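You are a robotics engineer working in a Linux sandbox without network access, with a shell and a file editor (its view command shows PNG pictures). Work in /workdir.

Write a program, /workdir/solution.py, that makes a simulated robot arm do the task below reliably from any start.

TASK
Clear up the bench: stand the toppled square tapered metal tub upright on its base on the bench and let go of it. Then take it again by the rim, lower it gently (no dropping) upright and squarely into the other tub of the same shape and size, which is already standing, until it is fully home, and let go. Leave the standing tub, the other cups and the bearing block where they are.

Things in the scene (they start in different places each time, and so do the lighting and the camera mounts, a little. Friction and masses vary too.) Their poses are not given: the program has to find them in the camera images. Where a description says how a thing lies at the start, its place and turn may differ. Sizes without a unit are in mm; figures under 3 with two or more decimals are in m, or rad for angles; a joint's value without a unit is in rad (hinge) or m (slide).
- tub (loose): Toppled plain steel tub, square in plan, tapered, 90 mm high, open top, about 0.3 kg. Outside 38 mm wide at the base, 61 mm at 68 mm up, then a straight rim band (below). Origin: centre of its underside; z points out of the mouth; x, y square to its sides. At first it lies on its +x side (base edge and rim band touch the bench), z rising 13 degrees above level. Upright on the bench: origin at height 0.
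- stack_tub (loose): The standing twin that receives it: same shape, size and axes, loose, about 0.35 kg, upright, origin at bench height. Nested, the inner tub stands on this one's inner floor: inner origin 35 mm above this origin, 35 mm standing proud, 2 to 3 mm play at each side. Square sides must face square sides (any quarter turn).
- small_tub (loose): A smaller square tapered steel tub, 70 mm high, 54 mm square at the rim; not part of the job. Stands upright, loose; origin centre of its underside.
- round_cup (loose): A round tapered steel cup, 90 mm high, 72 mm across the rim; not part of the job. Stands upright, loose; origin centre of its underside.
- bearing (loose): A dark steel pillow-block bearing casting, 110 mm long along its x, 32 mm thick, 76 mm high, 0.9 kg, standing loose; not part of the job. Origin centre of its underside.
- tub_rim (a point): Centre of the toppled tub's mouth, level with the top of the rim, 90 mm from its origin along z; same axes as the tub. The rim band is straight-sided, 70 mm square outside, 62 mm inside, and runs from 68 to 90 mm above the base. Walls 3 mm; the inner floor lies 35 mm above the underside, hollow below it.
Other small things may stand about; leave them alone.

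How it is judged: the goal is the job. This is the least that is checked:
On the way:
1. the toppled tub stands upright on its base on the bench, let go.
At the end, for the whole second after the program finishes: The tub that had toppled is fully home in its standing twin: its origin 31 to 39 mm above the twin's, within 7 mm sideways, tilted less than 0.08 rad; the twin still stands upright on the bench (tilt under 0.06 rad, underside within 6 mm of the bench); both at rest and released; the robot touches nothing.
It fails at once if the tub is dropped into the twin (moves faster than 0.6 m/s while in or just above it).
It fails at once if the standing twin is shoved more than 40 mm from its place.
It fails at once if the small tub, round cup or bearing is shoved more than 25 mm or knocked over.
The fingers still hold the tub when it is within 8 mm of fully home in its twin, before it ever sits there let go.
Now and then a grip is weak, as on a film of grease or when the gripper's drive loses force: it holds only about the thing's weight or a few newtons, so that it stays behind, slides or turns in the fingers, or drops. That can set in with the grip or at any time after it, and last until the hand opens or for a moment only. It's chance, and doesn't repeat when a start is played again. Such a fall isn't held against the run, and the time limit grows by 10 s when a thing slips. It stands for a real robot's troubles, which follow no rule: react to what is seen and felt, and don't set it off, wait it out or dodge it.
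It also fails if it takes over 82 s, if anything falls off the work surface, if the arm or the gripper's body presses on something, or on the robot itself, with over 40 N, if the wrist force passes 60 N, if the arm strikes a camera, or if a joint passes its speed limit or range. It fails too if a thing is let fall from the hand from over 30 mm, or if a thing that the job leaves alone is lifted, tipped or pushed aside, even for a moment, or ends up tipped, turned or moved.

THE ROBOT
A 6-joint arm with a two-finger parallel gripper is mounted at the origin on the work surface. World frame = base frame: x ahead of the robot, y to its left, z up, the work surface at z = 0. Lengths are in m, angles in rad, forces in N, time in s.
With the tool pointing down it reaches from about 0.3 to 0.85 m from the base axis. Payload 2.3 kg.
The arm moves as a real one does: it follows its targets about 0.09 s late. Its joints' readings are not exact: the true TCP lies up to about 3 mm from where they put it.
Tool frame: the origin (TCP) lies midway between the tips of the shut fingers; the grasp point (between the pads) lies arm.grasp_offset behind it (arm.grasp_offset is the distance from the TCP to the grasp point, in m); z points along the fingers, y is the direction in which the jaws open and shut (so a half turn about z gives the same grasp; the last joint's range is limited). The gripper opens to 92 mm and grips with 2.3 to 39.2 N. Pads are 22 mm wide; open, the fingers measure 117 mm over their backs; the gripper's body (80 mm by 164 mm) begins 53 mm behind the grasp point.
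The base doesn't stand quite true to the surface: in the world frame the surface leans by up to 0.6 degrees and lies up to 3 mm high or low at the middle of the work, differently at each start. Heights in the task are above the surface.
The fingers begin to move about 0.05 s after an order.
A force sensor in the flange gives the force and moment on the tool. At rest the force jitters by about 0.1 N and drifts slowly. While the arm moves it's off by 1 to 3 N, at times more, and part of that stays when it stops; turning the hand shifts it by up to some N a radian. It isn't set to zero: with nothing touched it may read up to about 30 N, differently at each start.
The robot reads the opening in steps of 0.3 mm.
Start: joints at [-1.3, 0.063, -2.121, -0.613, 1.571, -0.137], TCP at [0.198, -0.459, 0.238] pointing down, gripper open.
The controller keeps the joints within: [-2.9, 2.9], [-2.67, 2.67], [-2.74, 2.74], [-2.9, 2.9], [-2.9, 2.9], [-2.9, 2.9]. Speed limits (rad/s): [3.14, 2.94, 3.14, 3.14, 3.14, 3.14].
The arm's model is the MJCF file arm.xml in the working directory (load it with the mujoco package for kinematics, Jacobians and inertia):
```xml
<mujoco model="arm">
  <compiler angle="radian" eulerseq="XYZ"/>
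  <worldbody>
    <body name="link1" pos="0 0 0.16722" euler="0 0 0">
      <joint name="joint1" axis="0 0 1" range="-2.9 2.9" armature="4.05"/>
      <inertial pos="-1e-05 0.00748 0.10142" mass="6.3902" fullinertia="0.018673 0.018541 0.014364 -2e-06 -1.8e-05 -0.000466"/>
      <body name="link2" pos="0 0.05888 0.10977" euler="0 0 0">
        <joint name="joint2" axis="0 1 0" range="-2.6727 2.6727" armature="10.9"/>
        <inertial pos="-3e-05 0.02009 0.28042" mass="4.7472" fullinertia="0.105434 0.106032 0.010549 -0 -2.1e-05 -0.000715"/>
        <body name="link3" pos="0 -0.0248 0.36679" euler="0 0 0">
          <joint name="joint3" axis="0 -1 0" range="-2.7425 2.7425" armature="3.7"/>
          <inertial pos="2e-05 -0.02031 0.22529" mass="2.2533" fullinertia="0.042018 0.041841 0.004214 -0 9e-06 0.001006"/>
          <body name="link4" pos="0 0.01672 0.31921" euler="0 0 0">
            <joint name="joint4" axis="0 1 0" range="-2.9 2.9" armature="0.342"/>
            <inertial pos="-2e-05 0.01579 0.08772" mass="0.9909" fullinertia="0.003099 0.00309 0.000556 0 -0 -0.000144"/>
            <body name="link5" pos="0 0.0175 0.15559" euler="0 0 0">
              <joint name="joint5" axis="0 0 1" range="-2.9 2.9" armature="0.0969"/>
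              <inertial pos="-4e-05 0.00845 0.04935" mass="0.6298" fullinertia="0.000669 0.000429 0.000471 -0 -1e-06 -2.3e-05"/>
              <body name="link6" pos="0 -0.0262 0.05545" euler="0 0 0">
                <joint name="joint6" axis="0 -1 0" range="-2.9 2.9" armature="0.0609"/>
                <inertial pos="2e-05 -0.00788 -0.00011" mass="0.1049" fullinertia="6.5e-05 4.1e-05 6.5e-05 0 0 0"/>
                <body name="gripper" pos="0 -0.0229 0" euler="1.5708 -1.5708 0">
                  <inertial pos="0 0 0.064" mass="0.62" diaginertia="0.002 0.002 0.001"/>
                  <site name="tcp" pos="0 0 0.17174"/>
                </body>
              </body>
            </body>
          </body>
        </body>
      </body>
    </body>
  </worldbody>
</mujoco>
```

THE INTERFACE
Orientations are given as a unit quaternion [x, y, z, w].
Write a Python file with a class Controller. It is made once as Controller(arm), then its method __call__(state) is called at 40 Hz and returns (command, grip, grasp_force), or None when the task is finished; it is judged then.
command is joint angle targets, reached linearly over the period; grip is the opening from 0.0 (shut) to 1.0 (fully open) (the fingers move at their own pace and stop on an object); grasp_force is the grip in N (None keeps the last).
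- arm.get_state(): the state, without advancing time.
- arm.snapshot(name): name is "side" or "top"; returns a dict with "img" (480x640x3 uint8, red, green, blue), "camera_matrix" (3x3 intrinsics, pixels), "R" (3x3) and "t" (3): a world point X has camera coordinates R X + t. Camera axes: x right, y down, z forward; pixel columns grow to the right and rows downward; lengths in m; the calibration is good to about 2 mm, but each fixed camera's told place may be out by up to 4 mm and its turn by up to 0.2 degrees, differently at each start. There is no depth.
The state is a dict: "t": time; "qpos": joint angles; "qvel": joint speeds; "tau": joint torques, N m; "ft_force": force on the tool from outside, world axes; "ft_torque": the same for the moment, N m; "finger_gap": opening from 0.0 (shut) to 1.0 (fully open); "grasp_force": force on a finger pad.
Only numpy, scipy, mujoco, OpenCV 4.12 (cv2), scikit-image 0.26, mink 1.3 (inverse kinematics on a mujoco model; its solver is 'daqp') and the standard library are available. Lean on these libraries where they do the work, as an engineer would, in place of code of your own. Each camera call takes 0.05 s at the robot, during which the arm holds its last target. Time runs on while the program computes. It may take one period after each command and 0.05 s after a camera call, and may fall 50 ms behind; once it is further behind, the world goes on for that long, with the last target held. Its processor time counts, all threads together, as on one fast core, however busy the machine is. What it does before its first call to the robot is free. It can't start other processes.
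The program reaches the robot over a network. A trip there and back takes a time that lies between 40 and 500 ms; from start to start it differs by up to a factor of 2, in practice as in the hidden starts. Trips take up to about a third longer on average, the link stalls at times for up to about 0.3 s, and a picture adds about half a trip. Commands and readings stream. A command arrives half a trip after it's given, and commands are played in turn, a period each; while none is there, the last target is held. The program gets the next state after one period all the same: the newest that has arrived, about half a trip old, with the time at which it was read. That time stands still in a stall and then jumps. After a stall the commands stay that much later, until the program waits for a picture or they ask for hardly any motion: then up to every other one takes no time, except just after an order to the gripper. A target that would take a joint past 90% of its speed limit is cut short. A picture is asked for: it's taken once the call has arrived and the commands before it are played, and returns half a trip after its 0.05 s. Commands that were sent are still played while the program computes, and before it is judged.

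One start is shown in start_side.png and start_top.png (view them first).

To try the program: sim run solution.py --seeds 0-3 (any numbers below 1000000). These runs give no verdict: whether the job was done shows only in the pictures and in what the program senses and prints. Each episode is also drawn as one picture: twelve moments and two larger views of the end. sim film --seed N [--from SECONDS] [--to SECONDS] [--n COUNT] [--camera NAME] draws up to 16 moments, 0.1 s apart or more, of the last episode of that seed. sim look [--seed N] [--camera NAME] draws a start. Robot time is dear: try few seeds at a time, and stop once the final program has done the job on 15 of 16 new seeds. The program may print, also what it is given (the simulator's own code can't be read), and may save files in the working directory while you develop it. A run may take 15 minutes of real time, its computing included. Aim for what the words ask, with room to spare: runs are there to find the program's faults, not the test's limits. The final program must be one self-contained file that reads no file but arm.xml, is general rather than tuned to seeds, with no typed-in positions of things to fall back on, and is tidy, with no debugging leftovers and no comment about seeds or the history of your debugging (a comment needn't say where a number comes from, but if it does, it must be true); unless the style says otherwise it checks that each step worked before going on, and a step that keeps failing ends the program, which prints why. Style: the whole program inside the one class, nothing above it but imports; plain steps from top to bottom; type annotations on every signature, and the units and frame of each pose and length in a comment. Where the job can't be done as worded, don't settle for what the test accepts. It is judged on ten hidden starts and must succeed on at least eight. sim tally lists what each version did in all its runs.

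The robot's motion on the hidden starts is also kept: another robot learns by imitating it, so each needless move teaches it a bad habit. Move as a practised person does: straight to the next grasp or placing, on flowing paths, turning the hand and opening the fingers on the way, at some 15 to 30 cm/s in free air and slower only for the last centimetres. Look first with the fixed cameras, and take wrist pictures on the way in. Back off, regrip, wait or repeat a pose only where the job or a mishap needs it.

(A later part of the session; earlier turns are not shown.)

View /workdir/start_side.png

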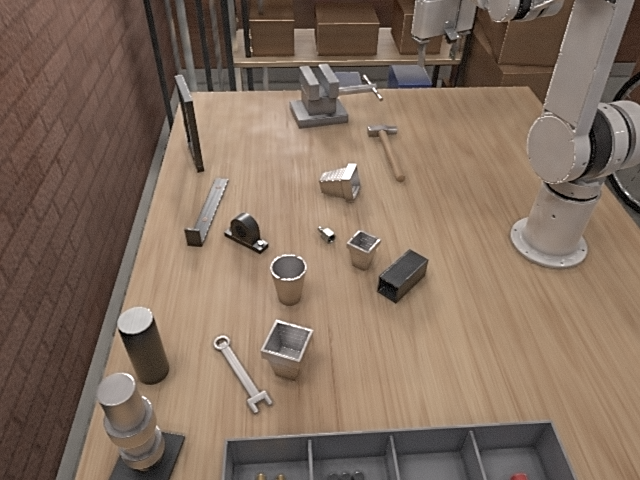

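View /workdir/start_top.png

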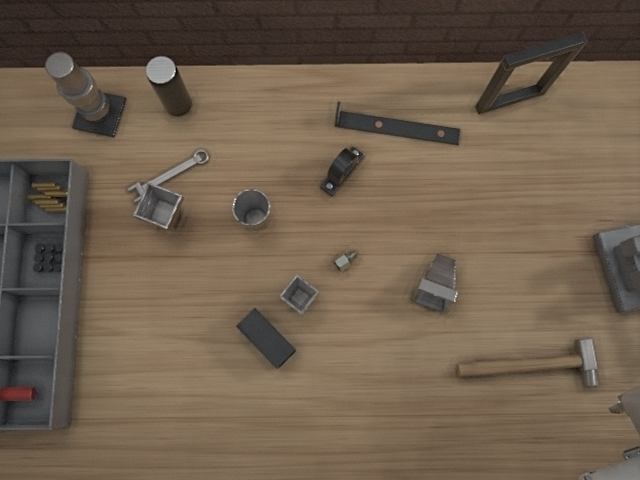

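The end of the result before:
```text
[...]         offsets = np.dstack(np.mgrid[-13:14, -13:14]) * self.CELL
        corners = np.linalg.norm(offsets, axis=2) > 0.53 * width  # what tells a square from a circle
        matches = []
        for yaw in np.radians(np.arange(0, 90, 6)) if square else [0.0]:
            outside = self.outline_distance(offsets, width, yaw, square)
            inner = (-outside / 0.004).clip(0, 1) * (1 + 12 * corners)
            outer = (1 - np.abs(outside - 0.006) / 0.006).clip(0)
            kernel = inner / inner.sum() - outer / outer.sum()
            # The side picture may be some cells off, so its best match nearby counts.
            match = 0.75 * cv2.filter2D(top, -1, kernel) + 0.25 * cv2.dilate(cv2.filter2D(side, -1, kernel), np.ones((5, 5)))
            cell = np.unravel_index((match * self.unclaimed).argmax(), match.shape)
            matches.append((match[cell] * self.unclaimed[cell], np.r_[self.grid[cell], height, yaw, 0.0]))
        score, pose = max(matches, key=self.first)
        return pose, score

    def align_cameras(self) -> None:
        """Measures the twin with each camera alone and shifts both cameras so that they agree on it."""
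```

```bash
cd /workdir && wc -l solution.py && cat -n solution.py | sed -n 1,400p
```

```bash
cd /workdir && cat -n solution.py | sed -n 400,800p
```

View /workdir/pics/film_74_12.png

```text
874 solution.py
     1	import itertools
     2	from collections.abc import Callable, Generator, Sequence
     3	from types import SimpleNamespace
     4	from typing import Any
     5	
     6	import cv2
     7	import mink
     8	import mujoco
     9	import numpy as np
    10	from scipy import ndimage
    11	
    12	
    13	class Controller:
    14	    """Stands the toppled tub up on the bench, takes it again by the rim and nests it in its twin.
    15	
    16	    Lengths are in m, angles in rad, forces in N, times in s. A pose is (x, y, z, yaw, lean) in the
    17	    world frame: a turn about the vertical, then a lean of the upright axis toward that heading.
    18	    The hand's pose is that of its grasp point; the jaws shut along the (level) axis of the lean.
    19	    A tub's pose is that of the centre of its rim band.
    20	    """
    21	
    22	    class Mishap(Exception):
    23	        """A step went wrong in a way that a fresh look and another try can mend."""
    24	
    25	    Command = tuple[np.ndarray, float, float]  # joint targets (rad), opening (0 to 1), grip force (N)
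    26	    View = SimpleNamespace  # a developed picture with its camera
    27	
    28	    PERIOD = 0.025  # s
    29	    BAND_HEIGHT = 0.079  # m, centre of the rim band above the tub's underside
    30	    BAND_WIDTH = 0.070  # m, over the outside
    31	    NARROWEST = 0.036  # m, a little less than the tub's width at its base
    32	    LYING_LEAN = np.radians(76.8)  # rad, axis of a toppled tub from the vertical
    33	    LYING_HEIGHT = 0.0366  # m, centre of a toppled tub's rim band above the bench
    34	    NEST_RISE = 0.035  # m, nested tub above its twin
    35	    JAW_SPAN = 0.092  # m, fully open
    36	    BACK_OFF = 0.06  # m, along the fingers, to clear the view of a tub just let go
    37	    HOVER = 0.014  # m, left to go when the hand starts to feel for the bench
    38	    NEST_HOVER = 0.02  # m, the same in the twin, where empty fingers would meet a fallen tub's rim about there
    39	    LEAST_ROOM = 0.004  # m, between the hand and anything that is to be left alone
    40	    TURN_FORCE = 36.0  # N, grip while turning the tub upright
    41	    SEAT_FORCE = 21.0  # N, grip on the upright tub, light enough for the pads to slide if it meets something
    42	    TOUCH_FORCE = 4.5  # N, rise of the upward force that counts as contact while feeling for it
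    43	    BUMP_FORCE = 10.0  # N, the same during a stroke, when the sensor is less exact
    44	    STROKE_SPEED = 0.21  # m/s, highest mean speed of a stroke
    45	    STROKE_JERK = 8.0  # m/s^3, keeps the arm from overshooting after short strokes
    46	    TURN_SPEED = 0.95  # rad/s, highest mean speed of a turn of the hand
    47	    JOINT_SPEED = 2.2  # rad/s, highest speed asked of a joint
    48	    TOUCH_SPEED = 0.013  # m/s, while feeling for contact
    49	    EDGE_MATCH = 0.33  # least edge strength at which a fit counts
    50	    LIKENESS = 0.66  # least agreement of edges and colours at which a tub counts as seen
    51	    CELL = 0.005  # m, grid of the bench maps
    52	    MAP_CORNER = np.array([0.1, -0.65, 0.0])  # m, world frame; the maps cover the arm's reach
    53	    MAP_SHAPE = (180, 250, 52)  # cells along world x, y, z
    54	    MAX_TRIES = 5
    55	
    56	    def __init__(self, arm: Any) -> None:
    57	        cv2.setNumThreads(1)
    58	        self.arm = arm
    59	        self.model = self.build_model()
    60	        self.scene = mujoco.MjData(self.model)
    61	        self.configuration = mink.Configuration(self.model)
    62	        self.tcp_task = mink.FrameTask("tcp", "site", position_cost=1.0, orientation_cost=0.3, lm_damping=0.01)
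    63	        self.edge_points, self.edge_directions, self.edge_weights = self.tub_edges()
    64	        self.face_points, self.face_normals = self.tub_faces()
    65	        self.on_rim = self.edge_points[:, 2] > 0.0109
    66	        self.hand_points = self.hand_outline()
    67	        self.grid = self.MAP_CORNER[:2] + self.CELL * np.dstack(np.indices(self.MAP_SHAPE[:2]))  # m, world x, y
    68	        self.in_reach = np.abs(np.linalg.norm(self.grid, axis=2) - 0.575) < 0.275
    69	        self.camera_shift = {"top": np.zeros(3), "side": np.zeros(3)}  # m, world frame
    70	        self.hand_shift = np.zeros(5)  # m, world frame: a pose by the joints less the same by the cameras
    71	        self.grip, self.force = 1.0, self.TURN_FORCE
    72	        self.holding = False
    73	        self.seated = False  # whether the hand has lowered the tub all the way into its twin
    74	        self.steps = self.job()
    75	
    76	    def __call__(self, state: dict) -> Command | None:
    77	        self.state = state
    78	        try:
    79	            return next(self.steps, None)
    80	        except RuntimeError as reason:
    81	            print(f"Stopped: {reason}.")
    82	            return None
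    83	
    84	    # ------------------------------------------------------------------ the job
    85	
    86	    def job(self) -> Generator[Command, None, None]:
    87	        """Looks, stands the tub up and nests it; after a mishap, finds the tub again and goes on from there."""
    88	        self.joints = np.array(self.state["qpos"])
    89	        self.pose = self.start = self.hand_pose(self.joints)
    90	        tub = self.survey()
    91	        for tries in range(1, self.MAX_TRIES + 1):
    92	            try:
    93	                if tub[4] != 0:
    94	                    tub = yield from self.stand_up(tub)
    95	                yield from self.nest(tub)
    96	                break
    97	            except self.Mishap as mishap:
    98	                print(f"Try {tries}, at {self.state['t']:.1f} s: {mishap}.")
    99	                yield from self.let_go()
   100	                if tries == self.MAX_TRIES:
   101	                    raise RuntimeError(f"{tries} tries failed, the last because {mishap}") from mishap
   102	            tub = yield from self.find_again()
   103	            if self.seated and self.is_home(tub):
   104	                break
   105	        print("Done: the tub is home in its twin.")
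   106	
   107	    def stand_up(self, tub: np.ndarray) -> Generator[Command, None, np.ndarray]:
   108	        """Stands the toppled tub on the bench, lets go, and returns its pose as then seen."""
   109	        plan = self.plan_standing(tub)
   110	        yield from self.take(self.route(plan.pick, 0.13), self.TURN_FORCE)
   111	
   112	        # Lift it and turn it upright on the way to its place.
   113	        if (yield from self.glide(self.route(self.raised(plan.place, self.HOVER), 0.13, plan.lying))):
   114	            yield from self.glide([np.r_[plan.place[:2], self.pose[2] + self.HOVER, plan.place[3:]]])
   115	
   116	        # If it has turned in the fingers too far to settle on its base, turn the hand to make up for that.
   117	        for _ in range(3):
   118	            lean = self.lean_in_hand(plan.offset)
   119	            if abs(lean) < 0.2:
   120	                break
   121	            print(f"The tub has turned in the fingers by {np.degrees(lean):.0f} degrees.")
   122	            level = np.r_[plan.place[:4], np.clip(self.pose[4] - lean, -self.LYING_LEAN, self.LYING_LEAN)]
   123	            yield from self.glide([self.raised(level, 2 * self.HOVER)])
   124	
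   125	        # Set it down, let go, and see that it stands.
   126	        yield from self.feel_down(plan.place[2] - 0.014)
   127	        release = self.pose
   128	        yield from self.let_go()
   129	        yield from self.glide([self.backed_off(release)])
   130	        self.look()
   131	        tub, _ = self.fit_tub(plan.stand, [0.026, 0.026, 0, 0.05, 0], self.clearest_view(plan.stand))
   132	        if self.likeness(tub, 0.008) < self.LIKENESS:
   133	            raise self.Mishap("the tub is not standing where it was let go")
   134	
   135	        # The jaws had centred the tub. Unless it has rocked away, that ties the cameras to the joints along their axis.
   136	        if np.linalg.norm((plan.stand - tub)[:2]) < 0.014:
   137	            jaw_axis = self.rotation(release)[:, 1]
   138	            self.hand_shift[:3] = jaw_axis * (jaw_axis @ (release - tub)[:3])
   139	        return tub
   140	
   141	    def nest(self, tub: np.ndarray) -> Generator[Command, None, None]:
   142	        """Takes the upright tub by the rim, lowers it home into its twin and lets go."""
   143	        grasp, home = self.plan_nesting(tub)
   144	        beside = np.linalg.norm((self.pose - grasp)[:3]) < self.BACK_OFF + 0.03
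   145	        yield from self.take([grasp] if beside else self.route(grasp, grasp[2] + 0.07), self.SEAT_FORCE)
   146	
   147	        # Carry it over the twin's rim, unless it has fallen in already, and lower it until it rests.
   148	        over_rim = self.twin[2] + (0.06 if self.in_twin(tub) else 0.115)  # m, grasp point above the bench
   149	        if not (yield from self.glide(self.route(self.raised(home, self.NEST_HOVER), over_rim, grasp))):
   150	            yield from self.feel_down(home[2] - 0.007)
   151	
   152	        # The pads can have slid by the height of the band at most; a higher stop is a jam.
   153	        if self.pose[2] > home[2] + 0.024:
   154	            if not (yield from self.glide(self.route(self.raised(grasp, self.HOVER), over_rim, self.pose))):
   155	                yield from self.feel_down(grasp[2] - 0.007)
   156	            raise self.Mishap("the tub caught on its twin and was put back")
   157	        self.seated = True
   158	
   159	        yield from self.let_go()
   160	        yield from self.glide([self.raised(home, 0.08)])
   161	        self.look()
   162	        tub, match = self.fit_nested()
   163	        if match < self.EDGE_MATCH or not self.is_home(tub):
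   164	            raise self.Mishap("the tub does not look fully home")
   165	
   166	    def find_again(self) -> Generator[Command, None, np.ndarray]:
   167	        """Swings the arm out of the cameras' way, further if need be, and returns the tub's pose."""
   168	        start_bearing = np.arctan2(self.start[1], self.start[0])
   169	        near_bearing = max(np.arctan2(self.pose[1], self.pose[0]) - 0.8, start_bearing)
   170	        strokes = [self.raised(self.pose, 0.2 - self.pose[2])] if self.pose[2] < 0.19 else []
   171	        for bearing in (near_bearing, start_bearing):
   172	            radius = np.linalg.norm(self.start[:2])
   173	            yaw = np.clip(self.pose[3], bearing - 2.2, bearing + 2.2)
   174	            yield from self.glide(strokes + [np.r_[radius * np.cos(bearing), radius * np.sin(bearing), self.start[2], yaw, 0]])
   175	            strokes = []
   176	            self.look()
   177	            tub = self.find_tub()
   178	            if tub is not None:
   179	                self.seated = self.seated and self.in_twin(tub)
   180	                return tub
   181	        raise RuntimeError("the tub is nowhere to be seen, standing or on its side")
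   182	
   183	    def in_twin(self, tub: np.ndarray) -> bool:
   184	        return bool(tub[2] > self.twin[2] + 0.02)
   185	
   186	    def is_home(self, tub: np.ndarray) -> bool:
   187	        return self.in_twin(tub) and bool(tub[2] < self.twin[2] + self.NEST_RISE + 0.005)
   188	
   189	    # ------------------------------------------------------------------ motion
   190	
   191	    def take(self, strokes: Sequence[np.ndarray], force: float) -> Generator[Command, None, None]:
   192	        """Moves in, shuts the fingers, and checks by the opening that they are on the rim band."""
   193	        if (yield from self.glide(strokes)):
   194	            raise self.Mishap("the hand met something on its way down")
   195	        self.grip, self.force = 0.0, force
   196	        began = moved = self.state["t"]
   197	        gap = self.gap()
   198	        while self.state["t"] < began + 2.0 and (gap > self.JAW_SPAN - 0.005 or self.state["t"] < moved + 0.07):
   199	            yield self.command(self.pose)
   200	            if abs(self.gap() - gap) > 0.0005:
   201	                gap, moved = self.gap(), self.state["t"]
   202	        if abs(gap - self.BAND_WIDTH) > 0.005:
   203	            raise self.Mishap(f"the fingers shut to {gap * 1000:.0f} mm, not on the rim band")
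   204	        self.holding = True
   205	
   206	    def let_go(self) -> Generator[Command, None, None]:
   207	        self.grip, self.holding = 1.0, False
   208	        began = self.state["t"]
   209	        while self.gap() < self.BAND_WIDTH + 0.006:
   210	            if self.state["t"] > began + 3.0:
   211	                raise RuntimeError("the fingers do not open")
   212	            yield self.command(self.pose)
   213	
   214	    def glide(self, strokes: Sequence[np.ndarray]) -> Generator[Command, None, bool]:
   215	        """Moves the hand along strokes. Returns whether it stopped early, on meeting something below."""
   216	        slowing = 1.0
   217	        for _ in range(2):
   218	            poses = self.path(strokes, slowing)
   219	            joints = [self.joints]
   220	            for pose in poses:
   221	                joints.append(self.solve_joints(pose, joints[-1], 2))
   222	            slowing = np.abs(np.diff(joints, axis=0)).max() / self.PERIOD / self.JOINT_SPEED
   223	            if slowing <= 1:
   224	                break
   225	        lifts = []  # N, upward force on the hand so far
   226	        for pose, target in zip(poses, joints[1:]):
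   227	            step = pose - self.pose
   228	            self.pose, self.joints = pose, target
   229	            if self.holding and step[2] < 0:
   230	                self.force = self.SEAT_FORCE
   231	            yield target, self.grip, self.force
   232	            if self.lost_tub():
   233	                yield from self.give_up_grip(step)
   234	            lifts.append(self.state["ft_force"][2])
   235	            if step[2] < 0 and lifts[-1] - min(lifts[-12:]) > self.BUMP_FORCE:
   236	                yield self.halt()
   237	                return True
   238	        return False
   239	
   240	    def feel_down(self, floor: float) -> Generator[Command, None, None]:
   241	        """Lowers the held tub slowly until it rests on something, or the hand is at the floor (m, world z)."""
   242	        lifts = [self.state["ft_force"][2]]  # N
   243	        deadline = self.state["t"] + 8.0
   244	        while self.pose[2] > floor and self.state["t"] < deadline:
   245	            # The target never runs far ahead of the last reading, however late that is.
   246	            lead = self.hand_pose(self.state["qpos"])[2] - self.pose[2]
   247	            speed = self.TOUCH_SPEED * np.clip((0.0045 - lead) / 0.0015, 0, 1)
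   248	            yield self.command(self.raised(self.pose, -speed * self.PERIOD))
   249	            if self.lost_tub():
   250	                yield from self.give_up_grip(np.zeros(5))
   251	            lifts.append(self.state["ft_force"][2])
   252	            if lifts[-1] - np.percentile(lifts, 25) > self.TOUCH_FORCE:
   253	                yield self.halt()
   254	                return
   255	
   256	    def give_up_grip(self, step: np.ndarray) -> Generator[Command, None, None]:
   257	        """Ends a move once the tub has slipped, with a Mishap. step: the hand's last change of pose."""
   258	        self.holding = False
   259	        step[2] = max(step[2], 0.0)
   260	        began = self.state["t"]
   261	        while self.state["t"] < began + 0.35:
   262	            step = 0.8 * step
   263	            yield self.command(self.pose + step)
   264	        if self.gap() < self.NARROWEST:  # the fingers are empty, and may have shut inside the tub's mouth
   265	            yield from self.glide([self.raised(self.pose, 0.04)])
   266	        raise self.Mishap("the tub slipped out of the fingers")
   267	
   268	    def path(self, strokes: Sequence[np.ndarray], slowing: float = 1.0) -> np.ndarray:
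   269	        """Hand poses, one per period, along overlapping minimum-jerk strokes to each of the given poses in turn."""
   270	        steps = np.diff([self.pose, *strokes], axis=0)
   271	        lengths, turns = np.linalg.norm(steps[:, :3], axis=1), np.linalg.norm(steps[:, 3:], axis=1)
   272	        spans = slowing * np.max([lengths / self.STROKE_SPEED, np.cbrt(60 * lengths / self.STROKE_JERK),
   273	                                  turns / self.TURN_SPEED], axis=0).clip(0.4)
   274	        begins = np.r_[0.0, np.cumsum(spans[:-1] - 0.55 * np.minimum(spans[:-1], spans[1:]))]
   275	        times = np.arange(self.PERIOD, (begins + spans).max() + self.PERIOD, self.PERIOD)
   276	        phase = ((times[:, None] - begins) / spans).clip(0, 1)
   277	        return self.pose + (phase ** 3 * (10 - 15 * phase + 6 * phase ** 2)) @ steps
   278	
   279	    def command(self, pose: np.ndarray) -> Command:
   280	        """The command for a hand pose close to the last one."""
   281	        self.pose = pose
   282	        self.joints = self.solve_joints(pose, self.joints, 2)
   283	        return self.joints, self.grip, self.force
   284	
   285	    def halt(self) -> Command:
   286	        """The command that takes the target back up to the height at which the hand was last read."""
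   287	        return self.command(self.raised(self.pose, self.hand_pose(self.state["qpos"])[2] - self.pose[2]))
   288	
   289	    def gap(self) -> float:
   290	        """Opening between the pads (m)."""
   291	        return self.state["finger_gap"] * self.JAW_SPAN
   292	
   293	    def lost_tub(self) -> bool:
   294	        """Whether fingers that should hold the tub are closing on nothing, or are closer than any part of it is wide."""
   295	        return self.holding and (self.gap() < self.NARROWEST or (self.gap() < 0.066 and self.state["grasp_force"] < 0.5))
   296	
   297	    # ------------------------------------------------------------------ planning
   298	
   299	    def plan_standing(self, tub: np.ndarray) -> SimpleNamespace:
   300	        """Chooses how to grip the toppled tub and where to stand it, square with its twin.
   301	
   302	        The hand turns through the tub's whole lean, so it leans one way at the pick and the other
   303	        way at the placing. Options are ranked by the hand's room and travel; the best are then
   304	        checked for the arm's reach and room and for the cameras' view of the stood tub.
   305	        """
   306	        picks = []
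   307	        for lean, rise in itertools.product(np.radians(np.arange(0, 60, 8)), (0.0, 0.01, 0.02, 0.027)):
   308	            # rise: m, grasp point above the axis of the lying tub, which lifts the hand over its neighbours
   309	            pick = np.r_[tub[:3] - rise * self.rotation(tub)[:, 0], tub[3], lean]
   310	            picks.append((self.hand_cost(pick[None])[0] + 20 * rise + 1000 * rise ** 2 + (lean - self.LYING_LEAN / 2) ** 2, pick, rise))
   311	
   312	        spots, spot_cost = self.free_spots(tub)
   313	        options = []
   314	        for quarter in range(-2, 3):
   315	            turn = self.quarter_turn_error(self.twin[3] - tub[3]) + quarter * np.pi / 2
   316	            yaw = tub[3] + turn
   317	            stands = np.c_[spots, np.tile([self.BAND_HEIGHT, yaw, 0.0], (len(spots), 1))]
   318	            home_cost = self.home_cost(np.r_[self.twin[:2], self.twin[2] + self.NEST_RISE, yaw, 0.0])
   319	            stand_cost = spot_cost + self.hand_cost(stands) + home_cost + 0.2 * turn ** 2
   320	            choices = []
   321	            for pick_cost, pick, rise in sorted(picks, key=self.first)[:8]:
   322	                places = stands + [-rise * np.cos(yaw), -rise * np.sin(yaw), 0, 0, pick[4] - self.LYING_LEAN]
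   323	                costs = pick_cost + stand_cost + self.hand_cost(places)
   324	                choices += [(costs[i], pick, places[i], stands[i]) for i in np.argsort(costs)[:5]]
   325	            options += sorted(choices, key=self.first)[:20]
   326	
   327	        best = SimpleNamespace(cost=np.inf)
   328	        for cost, pick, place, stand in sorted(options, key=self.first):
   329	            if cost >= best.cost:
   330	                break
   331	            home = np.r_[self.twin[:2], self.twin[2] + self.NEST_RISE, stand[3:]]
   332	            pick, place, home, stand, lying = self.easiest_grip(np.array([pick, place, home, stand, tub]))
   333	            joints = [self.reachable(pose) for pose in (place, self.backed_off(place), pick, self.raised(pick, 0.1), home)]
   334	            if any(q is None for q in joints):
   335	                continue
   336	            cost += self.arm_cost(joints[0]) + max(self.arm_cost(q) for q in joints[2:4])
   337	            cost += 0.15 * max((pick[3] - self.pose[3]) ** 2 - 2.5, 0)
   338	            held, free = ([1 - self.rim_in_view(view, stand, q) for view in self.views] for q in joints[:2])
   339	            cost += 0.9 * min(held) + 0.3 * sum(held) + 0.8 * free[0] + 0.6 * min(free)
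   340	            if cost < best.cost:
   341	                offset = (stand - place)[:3] @ self.rotation(stand)  # m, tub axes: from the grasp point to its pose
   342	                best = SimpleNamespace(cost=cost, pick=pick, place=place, stand=stand, lying=lying, offset=offset)
   343	        if best.cost == np.inf:
   344	            raise RuntimeError("there is no way to stand the tub up clear of the things around it")
   345	        return best
   346	
   347	    def plan_nesting(self, tub: np.ndarray) -> tuple[np.ndarray, np.ndarray]:
   348	        """Hand poses for taking the upright tub from above and for holding it home in its twin."""
   349	        options = []
   350	        for quarter in range(-2, 3):
   351	            yaw = self.pose[3] + self.quarter_turn_error(tub[3] - self.pose[3]) + quarter * np.pi / 2
   352	            grasp = np.r_[tub[:3], yaw, 0.0] + self.hand_shift
   353	            home = np.r_[self.twin[:3], yaw + self.quarter_turn_error(self.twin[3] - yaw), 0.0] + self.hand_shift
   354	            home = self.raised(home, self.NEST_RISE)
   355	            options.append((abs(quarter) + self.hand_cost(grasp[None])[0] + self.home_cost(home), grasp, home))
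   356	        for cost, grasp, home in sorted(options, key=self.first):
   357	            if cost < np.inf and self.reachable(grasp) is not None and self.reachable(home) is not None:
   358	                return grasp, home
   359	        raise RuntimeError("there is no way to take the standing tub clear of the things around it")
   360	
   361	    def free_spots(self, tub: np.ndarray) -> tuple[np.ndarray, np.ndarray]:
   362	        """Bare places (world x, y) to stand the tub, near the twin and on the way to it, with costs."""
   363	        spots = self.grid[::3, ::3].reshape(-1, 2)
   364	        room = self.bare_room[::3, ::3].ravel()
   365	        to_twin = np.linalg.norm(spots - self.twin[:2], axis=1)
   366	        radius = np.linalg.norm(spots, axis=1)
   367	        cost = (3.5 * np.linalg.norm(spots - tub[:2], axis=1) + 5 * to_twin + 20 * (0.075 - room).clip(0)
   368	                + 20 * (0.12 - to_twin).clip(0) + 10 * (np.abs(radius - 0.56) - 0.12).clip(0))
   369	        order = [i for i in np.argsort(cost) if room[i] > 0.04]
   370	        chosen: list[int] = []
   371	        for i in order[:500]:
   372	            if not chosen or np.linalg.norm(spots[chosen] - spots[i], axis=1).min() > 0.035:
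   373	                chosen.append(i)
   374	        if not chosen:
   375	            raise RuntimeError("no bare place on the bench to stand the tub")
   376	        return spots[chosen[:30]], cost[chosen[:30]]
   377	
   378	    def route(self, goal: np.ndarray, lowest: float, tub: np.ndarray | None = None) -> list[np.ndarray]:
   379	        """The lowest up, over and down strokes that clear everything.
   380	
   381	        lowest: m, least height of the grasp point above the bench on the way over. tub: pose of a held tub now.
   382	        """
   383	        start, points = self.pose, self.hand_points
   384	        if tub is not None:
   385	            points = np.r_[points, (self.to_world(self.edge_points[::3], tub) - start[:3]) @ self.rotation(start)]
   386	        for height in lowest + 0.02 * np.arange(7):
   387	            strokes = [np.r_[goal[:2], height, goal[3:]], goal]
   388	            if start[2] < height - 0.005:
   389	                strokes.insert(0, np.r_[start[:2], height, start[3:]])
   390	            poses = self.path(strokes)[::3]
   391	            room = self.room(self.to_world(points, poses)).min(axis=1)
   392	            # Near either end the hand can have no more room than it has at that end.
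   393	            wanted = np.min([room[end] - 0.004 + 0.3 * np.linalg.norm((poses - poses[end])[:, :2], axis=1)
   394	                             for end in (0, -1)], axis=0).clip(max=0.02)
   395	            if (room >= wanted).all():
   396	                break
   397	        return strokes
   398	
   399	    def easiest_grip(self, poses: np.ndarray) -> np.ndarray:
   400	        """Of the half turns that give the same grips, the nearest that the last joint allows for the first three poses."""
```

```text
   400	        """Of the half turns that give the same grips, the nearest that the last joint allows for the first three poses."""
   401	        options = []
   402	        for half in range(-3, 4):
   403	            turned = poses * [1, 1, 1, 1, (-1) ** half] + [0, 0, 0, half * np.pi, 0]
   404	            wrist = np.arctan2(turned[:3, 1], turned[:3, 0]) - turned[:3, 3]  # rad, about the last joint's angle
   405	            options.append((abs(turned[0, 3] - self.pose[3]) + 20 * max(np.abs(wrist).max() - 2.5, 0), turned))
   406	        return min(options, key=self.first)[1]
   407	
   408	    def hand_cost(self, poses: np.ndarray) -> np.ndarray:
   409	        """Cost of each hand pose for lack of room, and for leaning toward the base, which lowers the forearm."""
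   410	        points = self.to_world(self.hand_points, poses)
   411	        room = self.room(points).min(axis=1)
   412	        low = points[:, self.hand_points[:, 2] > 0.05, 2].min(axis=1)  # m, gripper body above the bench
   413	        inward = -np.sin(poses[:, 4]) * np.cos(poses[:, 3] - np.arctan2(poses[:, 1], poses[:, 0]))
   414	        cost = 0.6 * (0.04 - room).clip(0) / 0.04 + 3 * ((0.025 - room).clip(0) / 0.017) ** 3 + 50 * (0.045 - low).clip(0) + 8 * (inward - 0.3).clip(0)
   415	        return np.where((room < self.LEAST_ROOM) | (low < 0.02), np.inf, cost)
   416	
   417	    def home_cost(self, pose: np.ndarray) -> float:
   418	        """Cost of the hand's pose over the twin. It is capped, since the map can overrate heights and the twin is the goal."""
   419	        return min(self.hand_cost(pose[None])[0], 6.0)
   420	
   421	    def arm_cost(self, joints: np.ndarray) -> float:
   422	        """Cost of a posture for lack of room around the wrist and for nearness to a singularity or a folded elbow."""
   423	        self.set_scene(joints)
   424	        links = np.array([self.scene.body(name).xpos for name in ("link4", "link5", "link6", "gripper")])
   425	        links = np.r_[links, [links[0] - 0.07 * self.scene.joint("joint4").xaxis]]  # far end of the wrist motor
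   426	        room = min(self.room(links).min() - 0.05, links[:, 2].min() - 0.09)
   427	        if room < 0:
   428	            return np.inf
   429	        elbow = max(joints[2] + 0.7, 0) + 4 * max(-2.45 - joints[2], 0)  # rad, too straight or too folded
   430	        return 100 * max(0.03 - room, 0) + 4 * max(0.65 - np.sin(joints[4]), 0) + 4 * elbow
   431	
   432	    def rim_in_view(self, view: View, tub: np.ndarray, joints: np.ndarray) -> float:
   433	        """The share of a tub's rim that a camera sees past the arm."""
   434	        self.set_scene(joints, tub)
   435	        return self.visible(view, self.to_world(self.edge_points[self.on_rim][::4], tub)).mean()
   436	
   437	    def room(self, points: np.ndarray) -> np.ndarray:
   438	        """Distance (m) from world points to the nearest thing that is to be left alone."""
   439	        cells = np.rint((points - self.MAP_CORNER) / self.CELL).astype(int).clip(0, np.array(self.MAP_SHAPE) - 1)
   440	        above = (points[..., 2] - self.MAP_SHAPE[2] * self.CELL).clip(0)
   441	        return self.distances[cells[..., 2], cells[..., 0], cells[..., 1]] + above
   442	
   443	    # ------------------------------------------------------------------ seeing
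   444	
   445	    def look(self) -> None:
   446	        self.views = [self.develop(self.arm.snapshot(name), self.camera_shift[name]) for name in ("top", "side")]
   447	        self.state = self.arm.get_state()
   448	
   449	    def develop(self, shot: dict, shift: np.ndarray) -> View:
   450	        """Turns a picture into maps of steel, darkness and edges. shift: correction of the camera's place."""
   451	        red, green, blue = cv2.split(shot["img"].astype(np.float32) + 4)
   452	        light = (red + green + blue) / 3
   453	        # The bench is warm in colour, in shadow too; steel that faces up is grey.
   454	        warmth = cv2.GaussianBlur((red - blue) / (red + blue), (0, 0), 0.7)
   455	        steel = ((0.85 - warmth / self.background(warmth * 400).clip(48) * 400) / 0.35).clip(0, 1)
   456	        light = light / self.background(light).clip(20)
   457	        layers = [cv2.GaussianBlur(layer, (0, 0), 0.8)
   458	                  for layer in (np.log(light + 0.2), (red - blue) / self.background(red - blue).clip(20))]
   459	        slopes = cv2.merge([cv2.Sobel(layer, -1, dx, 1 - dx, scale=0.125) for layer in layers for dx in (1, 0)])
   460	        eye = shift - shot["R"].T @ shot["t"]  # m, world frame
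   461	        return SimpleNamespace(eye=eye, matrix=shot["camera_matrix"] @ shot["R"], steel=steel, slopes=slopes,
   462	                               metal=np.maximum(steel, ((0.72 - light) / 0.4).clip(0, 1)))
   463	
   464	    def background(self, layer: np.ndarray) -> np.ndarray:
   465	        """The bench's own level in a picture layer that runs from 0 to 255."""
   466	        small = cv2.resize(layer, None, fx=0.125, fy=0.125, interpolation=cv2.INTER_AREA).clip(0, 255).astype(np.uint8)
   467	        return cv2.resize(cv2.medianBlur(small, 19).astype(np.float32), layer.shape[::-1])
   468	
   469	    def survey(self) -> np.ndarray:
   470	        """Finds the twin, the other things and the toppled tub, whose pose it returns."""
   471	        self.look()
   472	        self.unclaimed = self.in_reach.copy()  # cells of the bench map that no known vessel takes
   473	        vessels = []
   474	        for width, height, square in ((self.BAND_WIDTH, 0.09, True), (0.072, 0.09, False), (0.054, 0.07, True)):
   475	            pose, match = self.find_rim(width, height, square)
   476	            if match > 0.5:
   477	                vessels.append((pose, width, height, square))
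   478	                self.unclaimed &= np.linalg.norm(self.grid - pose[:2], axis=2) > 0.045
   479	            elif not vessels:
   480	                raise RuntimeError("the standing tub is not to be seen")
   481	        self.twin = np.r_[vessels[0][0][:2], self.BAND_HEIGHT, vessels[0][0][3:]]
   482	        self.align_cameras()
   483	        tub, match = self.find_toppled()
   484	        if match < 0.65:
   485	            raise RuntimeError("the toppled tub is not to be seen")
   486	        self.map_bench(tub, [(self.twin, *vessels[0][1:]), *vessels[1:]])
   487	        return tub
   488	
   489	    def find_tub(self) -> np.ndarray | None:
   490	        """After a mishap: the tub's pose, in its twin, standing or toppled, or None if it is not in clear view."""
   491	        top, joints = self.views[0], self.state["qpos"]
   492	        tub, match = self.fit_nested()
   493	        if self.in_twin(tub) and match > self.EDGE_MATCH:
   494	            tub, _ = self.fit_tub(tub, [0.01, 0.01, 0, 0.1, 0], self.clearest_view(tub))
   495	            tub, _ = self.fit_tub(tub, [0, 0, 0.012, 0, 0], self.views[1])
   496	            if self.is_home(tub):
   497	                self.twin = self.raised(tub, self.twin[2] - tub[2])
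   498	            return tub
   499	
   500	        if self.rim_in_view(top, self.twin, joints) > 0.9:  # a falling tub may have knocked it
   501	            twin, _ = self.fit_tub(self.twin, [0.036, 0.036, 0, 0.5, 0], top)
   502	            if self.likeness(twin, 0.004) > self.LIKENESS + 0.1:
   503	                self.twin = twin
   504	                self.map_room()
   505	        standing, standing_match = self.find_rim(self.BAND_WIDTH, 0.09, True)
   506	        standing, _ = self.fit_tub(self.raised(standing, self.BAND_HEIGHT - 0.09), [0.008, 0.008, 0, 0.1, 0], top)
   507	        found = []
   508	        for tub, match in (self.find_toppled(), (standing, standing_match)):
   509	            likeness = self.likeness(tub, 0.01)
   510	            self.set_scene(joints, self.raised(tub, -1.0))  # so that only the arm can hide it
   511	            in_view = self.visible(top, self.to_world(self.edge_points[::4], tub)).mean()
   512	            if match > 0.65 and likeness > self.LIKENESS and in_view > 0.9:
   513	                found.append((likeness, tub))
   514	        return max(found, key=self.first)[1] if found else None
   515	
   516	    def fit_nested(self) -> tuple[np.ndarray, float]:
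   517	        """Pose of the uppermost tub at the twin's place, with its height from the side picture, and the match."""
   518	        fits = [self.fit_tub(self.raised(self.twin, rise), [0.004, 0, 0.018, 0.05, 0], self.views[1])
   519	                for rise in (0, self.NEST_RISE, 2 * self.NEST_RISE)]
   520	        return fits[np.argmax([match for _, match in fits])]
   521	
   522	    def lean_in_hand(self, offset: np.ndarray) -> float:
   523	        """Looks at the held tub and returns its lean. offset: m, tub axes, from the grasp point to its pose."""
   524	        self.look()
   525	
   526	        def match(lean: float, slide: float) -> tuple[float, float]:
   527	            # slide: m, by which the tub has slipped along its axis
   528	            tub = np.r_[self.pose[:4], lean]
   529	            tub[:3] = self.to_world(offset[None] - [0, 0, slide], tub)[0]
   530	            return self.likeness(tub, 0.02), lean
   531	
   532	        matches = [match(lean, 0.0) for lean in (0.0, -0.28, 0.28)]
   533	        upright = matches[0][0]
   534	        if upright < max(max(matches)[0], self.LIKENESS + 0.08):
   535	            matches += [match(lean, slide) for lean in 0.14 * np.arange(-10, 11) for slide in (0.0, 0.017)]
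   536	        likeness, lean = max(matches)
   537	        return lean if likeness > max(upright + 0.04, self.LIKENESS) else 0.0
   538	
   539	    def likeness(self, tub: np.ndarray, leeway: float) -> float:
   540	        """How well edges and colours in both pictures agree with a tub within leeway (m, level) of a pose."""
   541	        scores, shares = [], []
   542	        for view in self.views:
   543	            pose, edges = self.fit_tub(tub, [leeway, leeway, 0, 0, 0], view)
   544	            points, normals = self.to_world(self.face_points, pose), self.face_normals @ self.rotation(pose).T
   545	            sight = (points - view.eye) / np.linalg.norm(points - view.eye, axis=1, keepdims=True)
   546	            facing = -(sight * normals).sum(axis=1)
   547	            self.set_scene(self.state["qpos"], pose)
   548	            weights = facing.clip(0) * self.visible(view, points) + 1e-6
   549	            # The mouth is grey, and so is any face that mirrors the ceiling and not the bench.
   550	            grey = (self.face_normals[:, 2] > 0.9) | (sight[:, 2] + 2 * facing * normals[:, 2] > 0)
   551	            wrong = np.abs(self.sample(view.steel, view, points[None])[0] - grey)
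   552	            scores.append(edges + 0.4 * (1 - np.average(wrong, weights=weights)))
   553	            shares.append(weights.sum() / facing.clip(0).sum())
   554	        return np.average(scores, weights=shares)
   555	
   556	    def clearest_view(self, tub: np.ndarray) -> View:
   557	        """The top picture, which is the more exact, unless the arm hides much of the tub's rim in it."""
   558	        top, side = (self.rim_in_view(view, tub, self.state["qpos"]) for view in self.views)
   559	        return self.views[0] if top >= 0.6 * side else self.views[1]
   560	
   561	    def find_rim(self, width: float, height: float, square: bool) -> tuple[np.ndarray, float]:
   562	        """Pose of the best match for the mouth of a standing vessel, and how well it matches (up to 1)."""
   563	        top, side = (self.on_plane(view.steel, view, height) for view in self.views)
   564	        offsets = np.dstack(np.mgrid[-13:14, -13:14]) * self.CELL
   565	        corners = np.linalg.norm(offsets, axis=2) > 0.53 * width  # what tells a square from a circle
   566	        matches = []
   567	        for yaw in np.radians(np.arange(0, 90, 6)) if square else [0.0]:
   568	            outside = self.outline_distance(offsets, width, yaw, square)
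   569	            inner = (-outside / 0.004).clip(0, 1) * (1 + 12 * corners)
   570	            outer = (1 - np.abs(outside - 0.006) / 0.006).clip(0)
   571	            kernel = inner / inner.sum() - outer / outer.sum()
   572	            # The side picture may be some cells off, so its best match nearby counts.
   573	            match = 0.75 * cv2.filter2D(top, -1, kernel) + 0.25 * cv2.dilate(cv2.filter2D(side, -1, kernel), np.ones((5, 5)))
   574	            cell = np.unravel_index((match * self.unclaimed).argmax(), match.shape)
   575	            matches.append((match[cell] * self.unclaimed[cell], np.r_[self.grid[cell], height, yaw, 0.0]))
   576	        score, pose = max(matches, key=self.first)
   577	        return pose, score
   578	
   579	    def align_cameras(self) -> None:
   580	        """Measures the twin with each camera alone and shifts both cameras so that they agree on it."""
   581	        seen = [self.fit_tub(self.twin, [0.014, 0.014, 0, 0.1, 0], view)[0] for view in self.views]
   582	        # The side camera looks along world y, so it is trusted less in that direction.
   583	        self.twin = seen[0] + np.array([0.45, 0.25, 0, 0.3, 0]) * (seen[1] - seen[0])
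   584	        for name, view, pose in zip(("top", "side"), self.views, seen):
   585	            self.camera_shift[name] = (self.twin - pose)[:3]
   586	            view.eye = view.eye + self.camera_shift[name]
   587	
   588	    def find_toppled(self) -> tuple[np.ndarray, float]:
   589	        """Pose of the tub lying on its side, and how well it matches the top picture (up to 1)."""
   590	        steel = self.on_plane(self.views[0].steel, self.views[0], 0.055)
   591	        matches = self.match_blobs(steel, self.toppled_match, self.LYING_HEIGHT, self.LYING_LEAN, 0.018)
   592	        score, pose = max(matches, key=self.first, default=(0.0, self.twin))
   593	        return self.fit_tub(pose, [0.007, 0.007, 0, 0.12, 0], self.views[0])[0], score
   594	
   595	    def match_blobs(self, layer: np.ndarray, match: Callable[[np.ndarray], np.ndarray],
   596	                    height: float, lean: float, ahead: float) -> list[tuple[float, np.ndarray]]:
   597	        """The best score and pose at each blob of a bench map. ahead: m, from a blob's middle to the pose."""
   598	        blobs = cv2.GaussianBlur(layer, (0, 0), 3)
   599	        peaks = (blobs == ndimage.maximum_filter(blobs, 9)) & (blobs > 0.45) & (blobs < 0.999) & self.unclaimed
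   600	        trials = np.array([[dx + ahead * np.cos(yaw), dy + ahead * np.sin(yaw), height, yaw, lean]
   601	                           for yaw in np.radians(np.arange(-180, 180, 15))
   602	                           for dx, dy in itertools.product(np.linspace(-0.014, 0.014, 5), repeat=2)])
   603	        nudges = np.array([[dx, dy, 0, turn, 0] for dx, dy in itertools.product(np.linspace(-0.006, 0.006, 5), repeat=2)
   604	                           for turn in np.linspace(-0.2, 0.2, 7)])
   605	        matches = []
   606	        for peak in self.grid[peaks]:
   607	            pose = np.r_[peak, 0, 0, 0]
   608	            for steps in (trials, nudges):
   609	                scores = match(pose + steps)
   610	                pose = pose + steps[scores.argmax()]
   611	            matches.append((scores.max(), pose))
   612	        return matches
   613	
   614	    def bearing_match(self, poses: np.ndarray) -> np.ndarray:
   615	        """For each pose of its underside: would the whole bearing lie within dark or grey parts of the pictures?"""
   616	        profile = [(x, 0.006) for x in np.linspace(-0.052, 0.052, 9)]  # m, (along, up): the foot, then the housing
   617	        profile += [(0.029 * np.cos(angle), 0.044 + 0.029 * np.sin(angle)) for angle in np.linspace(0, np.pi, 5)]
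   618	        points = self.to_world(np.array([[x, y, z] for x, z in profile for y in (-0.014, 0.014)]), poses)
   619	        top, side = (self.sample(view.metal, view, points).mean(axis=1) for view in self.views)
   620	        return 0.75 * top + 0.25 * side
   621	
   622	    def toppled_match(self, poses: np.ndarray) -> np.ndarray:
   623	        """For each pose: is there steel on the upper side of such a tub, and none just around it?"""
   624	        view = self.views[0]
   625	        # Tub frame (x, half width, z): stations along the upper side, which faces -x.
   626	        upper = np.array([[-0.019, 0.019, -0.074], [-0.022, 0.022, -0.057], [-0.025, 0.025, -0.04],
   627	                          [-0.029, 0.029, -0.022], [-0.035, 0.035, -0.006], [-0.035, 0.035, 0.006]])
   628	        across = np.array([[1, -1, 1], [1, 0, 1], [1, 1, 1]])[:, None]
   629	        inner = ((upper - [0, 0.005, 0]) * across).reshape(-1, 3)
   630	        outer = np.r_[((upper + [0, 0.006, 0]) * across[::2]).reshape(-1, 3), [-0.018, 0.012, -0.086] * across[:, 0]]
   631	        lips = [[x, 0.025, 0.018] * across[:, 0] for x in (-0.035, 0.035)]
   632	        inner, outer, near_lip, far_lip = (self.sample(view.steel, view, self.to_world(points, poses))
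   633	                                           for points in (inner, outer, *lips))
   634	        return inner.mean(axis=1) - np.c_[outer, np.minimum(near_lip, far_lip)].mean(axis=1)
   635	
   636	    def fit_tub(self, guess: np.ndarray, leeway: Sequence[float], view: View) -> tuple[np.ndarray, float]:
   637	        """The tub pose within guess +- leeway whose edges best match a picture, and their mean strength (0 to 1)."""
   638	        points, normals, weights = self.edges_in_view(guess, view)
   639	        if len(points) < 20:
   640	            return guess, 0.0
   641	        pose, span, step = guess, np.array(leeway), np.array([0.002, 0.002, 0.002, 0.05, 0.05])
   642	        for _ in range(3):  # ever finer grids
   643	            axes = [np.linspace(-reach, reach, 2 * int(np.ceil(reach / size - 1e-6)) + 1) for reach, size in zip(span, step)]
   644	            poses = pose + np.stack(np.meshgrid(*axes), axis=-1).reshape(-1, 5)
   645	            slopes = self.sample(view.slopes, view, self.to_world(points, poses), cv2.INTER_CUBIC)
   646	            across = np.abs(slopes[..., ::2] * normals[:, :1] + slopes[..., 1::2] * normals[:, 1:])
   647	            strengths = (across / (across + 0.12)).reshape(len(poses), -1) @ weights.ravel() / (weights.sum() + 5)
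   648	            pose, span, step = poses[strengths.argmax()], 2 * step / 3 * (span > 0), step / 3
   649	        return pose, strengths.max()
   650	
   651	    def edges_in_view(self, tub: np.ndarray, view: View) -> tuple[np.ndarray, np.ndarray, np.ndarray]:
   652	        """The tub's edge points that a camera sees, their normals in the picture and their weights."""
   653	        self.set_scene(self.state["qpos"], tub)
   654	        points = self.to_world(self.edge_points, tub)
   655	        pixels = self.project(view, points)
   656	        along = self.project(view, self.to_world(self.edge_points + 0.001 * self.edge_directions, tub)) - pixels
   657	        length = np.linalg.norm(along, axis=1, keepdims=True) + 1e-9
   658	        # Other edges that almost coincide with the rim in the picture would only bias a fit.
   659	        rim = cv2.convexHull(pixels[self.on_rim].astype(np.float32))
   660	        apart = np.array([abs(cv2.pointPolygonTest(rim, tuple(pixel), True)) > 3.5 for pixel in pixels])
   661	        seen = self.visible(view, points) & (apart | self.on_rim)
   662	        normals = along[:, ::-1] * [1, -1] / length
   663	        return self.edge_points[seen], normals[seen].astype(np.float32), (self.edge_weights * length / length.max())[seen]
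   664	
   665	    def visible(self, view: View, points: np.ndarray) -> np.ndarray:
   666	        """Which world points a camera sees past the arm and the tub as set in the scene."""
   667	        rays = points - view.eye
   668	        reach = np.linalg.norm(rays, axis=1)
   669	        hit = np.zeros(1, np.int32)
   670	        hits = np.array([mujoco.mj_ray(self.model, self.scene, view.eye, ray, None, 1, -1, hit) for ray in rays / reach[:, None]])
   671	        return (hits < 0) | (hits > reach - 0.002)
   672	
   673	    def map_bench(self, tub: np.ndarray, vessels: list[tuple[np.ndarray, float, float, bool]]) -> None:
   674	        """Maps the room around all but the toppled tub. vessels: (pose, rim width, height, square), the twin first."""
   675	        top, side = self.views
   676	        grid = self.grid
   677	        solid, marked = [], []
   678	        for view in self.views:
   679	            solid.append((view.metal > 0.6).astype(np.uint8))
   680	            smooth = cv2.GaussianBlur(view.slopes, (0, 0), 1.2)
   681	            marked.append(solid[-1] | (np.hypot(smooth[..., 0], smooth[..., 1]) > 0.032))
   682	
   683	        # What the known shapes explain is taken out.
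   684	        outlines = [self.to_world(self.edge_points, tub)]
   685	        for pose, width, height, _ in vessels:
   686	            scale = np.array([width / self.BAND_WIDTH, width / self.BAND_WIDTH, height / 0.09])
   687	            outlines.append(self.to_world(self.edge_points * scale, np.r_[pose[:2], self.BAND_HEIGHT * scale[2], pose[3:]]))
   688	        for outline, (view, mask) in itertools.product(outlines, zip(self.views, solid)):
   689	            hull = cv2.convexHull(np.rint(self.project(view, outline)).astype(np.int32))
   690	            cv2.fillConvexPoly(mask, hull, 0)
   691	            cv2.polylines(mask, [hull], True, 0, 5)
   692	        solid = [cv2.morphologyEx(mask, cv2.MORPH_OPEN, np.ones((3, 3), np.uint8)) for mask in solid]  # thin shadows
   693	        filled = [cv2.morphologyEx(mask, cv2.MORPH_CLOSE, np.ones((9, 9), np.uint8)) for mask in (solid[0], marked[1])]
   694	
   695	        # Anything else is as tall as the tallest column that lies mostly inside its outline in both
   696	        # pictures and ends on metal in both.
   697	        footprint = self.on_plane(filled[0], top, 0.0) > 0
   698	        levels = np.arange(0.005, 0.23, 0.01)  # m above the bench
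   699	        columns = np.dstack(np.broadcast_arrays(*grid[footprint].T[..., None], levels))
   700	        fits = np.ones(columns.shape[:2], bool)
   701	        for view, metal, outline in zip(self.views, solid, filled):
   702	            inside = self.sample(outline, view, columns).cumsum(axis=1) / np.arange(1, len(levels) + 1)
   703	            fits &= (inside > 0.7) & (self.sample(metal, view, columns) > 0)
   704	        heights = np.zeros(footprint.shape)
   705	        heights[footprint] = (fits * (levels + 0.005)).max(axis=1)
   706	        heights = np.maximum(ndimage.grey_opening(heights, 3), 0.03 * footprint)  # without thin spikes
   707	
   708	        # The bearing's shiny flanks break up its outline, so its shape is added wherever it could fit.
   709	        for score, pose in self.match_blobs(self.on_plane(filled[0].astype(np.float32), top, 0.035), self.bearing_match, 0, 0, 0):
   710	            along, across = np.moveaxis(np.abs((grid - pose[:2]) @ self.rotation(pose)[:2, :2]), -1, 0)
   711	            if score > 0.65:
   712	                heights = np.maximum(heights, (across < 0.019) * np.where(along < 0.036, 0.076, 0.025 * (along < 0.058)))
   713	        for pose, width, height, square in vessels[1:]:
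   714	            heights[self.outline_distance(grid - pose[:2], width, pose[3], square) < 0.002] = height
   715	        self.heights = heights  # m, of all but the two tubs
   716	
   717	        # Wood-coloured things show only by their edges; specks of grain are ignored.
   718	        _, labels, stats, _ = cv2.connectedComponentsWithStats(marked[0])
   719	        things = (stats[:, cv2.CC_STAT_AREA] > 60)[labels] & (labels > 0)
   720	        self.covered = self.on_plane(things.astype(np.uint8), top, 0.0) > 0
   721	        self.map_room()
   722	
   723	    def map_room(self) -> None:
   724	        """Distances (m) from each cell to the nearest thing, on and above the bench, with the twin where it now is."""
   725	        on_twin = self.outline_distance(self.grid - self.twin[:2], self.BAND_WIDTH, self.twin[3], True) < 0.002
   726	        heights = np.maximum(self.heights, 0.09 * on_twin)
   727	        self.bare_room = self.distance_map(self.covered | (heights > 0))
   728	        levels = (np.arange(self.MAP_SHAPE[2]) * self.CELL).clip(0.002)
   729	        squares = np.array([self.distance_map(heights > level - 0.001).clip(max=0.1) ** 2 for level in levels])
   730	        nearest = squares.copy()
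   731	        for drop in range(1, 18):
   732	            np.minimum(nearest[drop:], squares[:-drop] + np.float32((drop * self.CELL) ** 2), out=nearest[drop:])
   733	        self.distances = np.sqrt(nearest)
   734	
   735	    def distance_map(self, taken: np.ndarray) -> np.ndarray:
   736	        """Distance (m) from each cell of a bench map to the nearest taken cell."""
   737	        return cv2.distanceTransform((~taken).astype(np.uint8), cv2.DIST_L2, 5).clip(max=200) * np.float32(self.CELL)
   738	
   739	    def on_plane(self, layer: np.ndarray, view: View, height: float) -> np.ndarray:
   740	        """A picture layer as a bench map, for things at one height above the bench."""
   741	        return self.sample(layer, view, np.dstack([self.grid, np.full(self.MAP_SHAPE[:2], height)]))
   742	
   743	    def outline_distance(self, offsets: np.ndarray, width: float, yaw: float, square: bool) -> np.ndarray:
   744	        """How far (m) points at world x, y offsets from a vessel's centre lie outside its rim."""
   745	        turned = offsets @ self.rotation(np.array([0, 0, 0, yaw, 0]))[:2, :2]
   746	        return np.linalg.norm(turned, np.inf if square else 2, axis=-1) - width / 2
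   747	
   748	    def project(self, view: View, points: np.ndarray) -> np.ndarray:
   749	        """Pixels (column, row) of world points."""
   750	        rays = (points - view.eye) @ view.matrix.T
   751	        return rays[..., :2] / rays[..., 2:]
   752	
   753	    def sample(self, layer: np.ndarray, view: View, points: np.ndarray, method: int = cv2.INTER_LINEAR) -> np.ndarray:
   754	        """A picture layer's values at a two-dimensional array of world points."""
   755	        return cv2.remap(layer, self.project(view, points).astype(np.float32), None, method)
   756	
   757	    # ------------------------------------------------------------------ models and kinematics
   758	
   759	    def build_model(self) -> mujoco.MjModel:
   760	        """The arm with rough shapes (m, each in its link's frame) and a movable tub, for casting lines of sight."""
   761	        spec = mujoco.MjSpec.from_file("arm.xml")
   762	        kind = mujoco.mjtGeom
   763	        for link, radius, ends in (("link2", 0.045, [0, 0.05, 0, 0, 0.05, 0.367]),  # upper arm
   764	                                   ("link3", 0.062, [0, -0.035, 0, 0, 0.11, 0]),  # elbow
   765	                                   ("link3", 0.03, [0, -0.018, 0, 0, -0.018, 0.319]),  # forearm
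   766	                                   ("link4", 0.043, [0, -0.1, 0, 0, 0.035, 0]),  # wrist motor
   767	                                   ("link4", 0.035, [0, 0.0175, 0, 0, 0.0175, 0.2]),  # wrist tube
   768	                                   ("gripper", 0.035, [0, 0, -0.1, 0, 0, 0])):  # last motor and flange
   769	            spec.body(link).add_geom(type=kind.mjGEOM_CYLINDER, size=[radius, 0, 0], fromto=ends)
   770	        gripper = spec.body("gripper")
   771	        gripper.add_geom(type=kind.mjGEOM_BOX, size=[0.025, 0.085, 0.052], pos=[0, 0, 0.052])
   772	        gripper.add_geom(type=kind.mjGEOM_BOX, size=[0.02, 0.018, 0.022], pos=[-0.04, 0, 0.088])  # bracket
   773	        for side in (-1, 1):
   774	            gripper.add_geom(type=kind.mjGEOM_BOX, size=[0.013, 0.012, 0.033], pos=[0, side * 0.047, 0.14])
   775	        tub = spec.worldbody.add_body(name="tub", mocap=True)
   776	        corners = np.array(list(itertools.product((-1, 1), repeat=2)))
   777	        taper = np.r_[np.c_[0.018 * corners, [-0.0785] * 4], np.c_[0.03 * corners, [-0.01] * 4]]
   778	        spec.add_mesh(name="taper", uservert=taper.ravel())
   779	        tub.add_geom(type=kind.mjGEOM_MESH, meshname="taper")
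   780	        tub.add_geom(type=kind.mjGEOM_BOX, size=[0.0345, 0.0345, 0.0105])
   781	        model = spec.compile()
   782	        model.jnt_range += [0.05, -0.05]  # rad, kept clear of the joints' limits
   783	        return model
   784	
   785	    def tub_edges(self) -> tuple[np.ndarray, np.ndarray, np.ndarray]:
   786	        """Points on the tub's edges (m, tub axes, from the centre of the rim band), their directions and weights."""
   787	        edges = [  # from, to, number of points, weights of brightness and of colour
   788	            ([0.035, -0.035, 0.011], [0.035, 0.035, 0.011], 12, (0.8, 1.5)),  # rim, outside
   789	            ([0.031, -0.031, 0.011], [0.031, 0.031, 0.011], 12, (1.5, 0)),  # rim, inside
   790	            ([0.035, -0.035, -0.011], [0.035, 0.035, -0.011], 8, (0.8, 0.6)),  # lower edge of the band
   791	            ([0.035, 0.035, -0.011], [0.035, 0.035, 0.011], 3, (0.8, 0.6)),  # corner of the band
   792	            ([0.0185, 0.0185, -0.079], [0.031, 0.031, -0.011], 9, (0.8, 0.6)),  # corner of the taper
   793	            ([0.019, -0.019, -0.079], [0.019, 0.019, -0.079], 5, (0.8, 0.6))]  # base
   794	        points, directions, weights = [], [], []
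   795	        for (start, end, count, weight), quarter in itertools.product(edges, range(4)):
   796	            start, end = np.array([start, end]) @ self.rotation(np.array([0, 0, 0, quarter * np.pi / 2, 0])).T
   797	            points += [start + (end - start) * (i + 0.5) / count for i in range(count)]
   798	            directions += [(end - start) / np.linalg.norm(end - start)] * count
   799	            weights += [weight] * count
   800	        return np.array(points), np.array(directions), np.array(weights)
```

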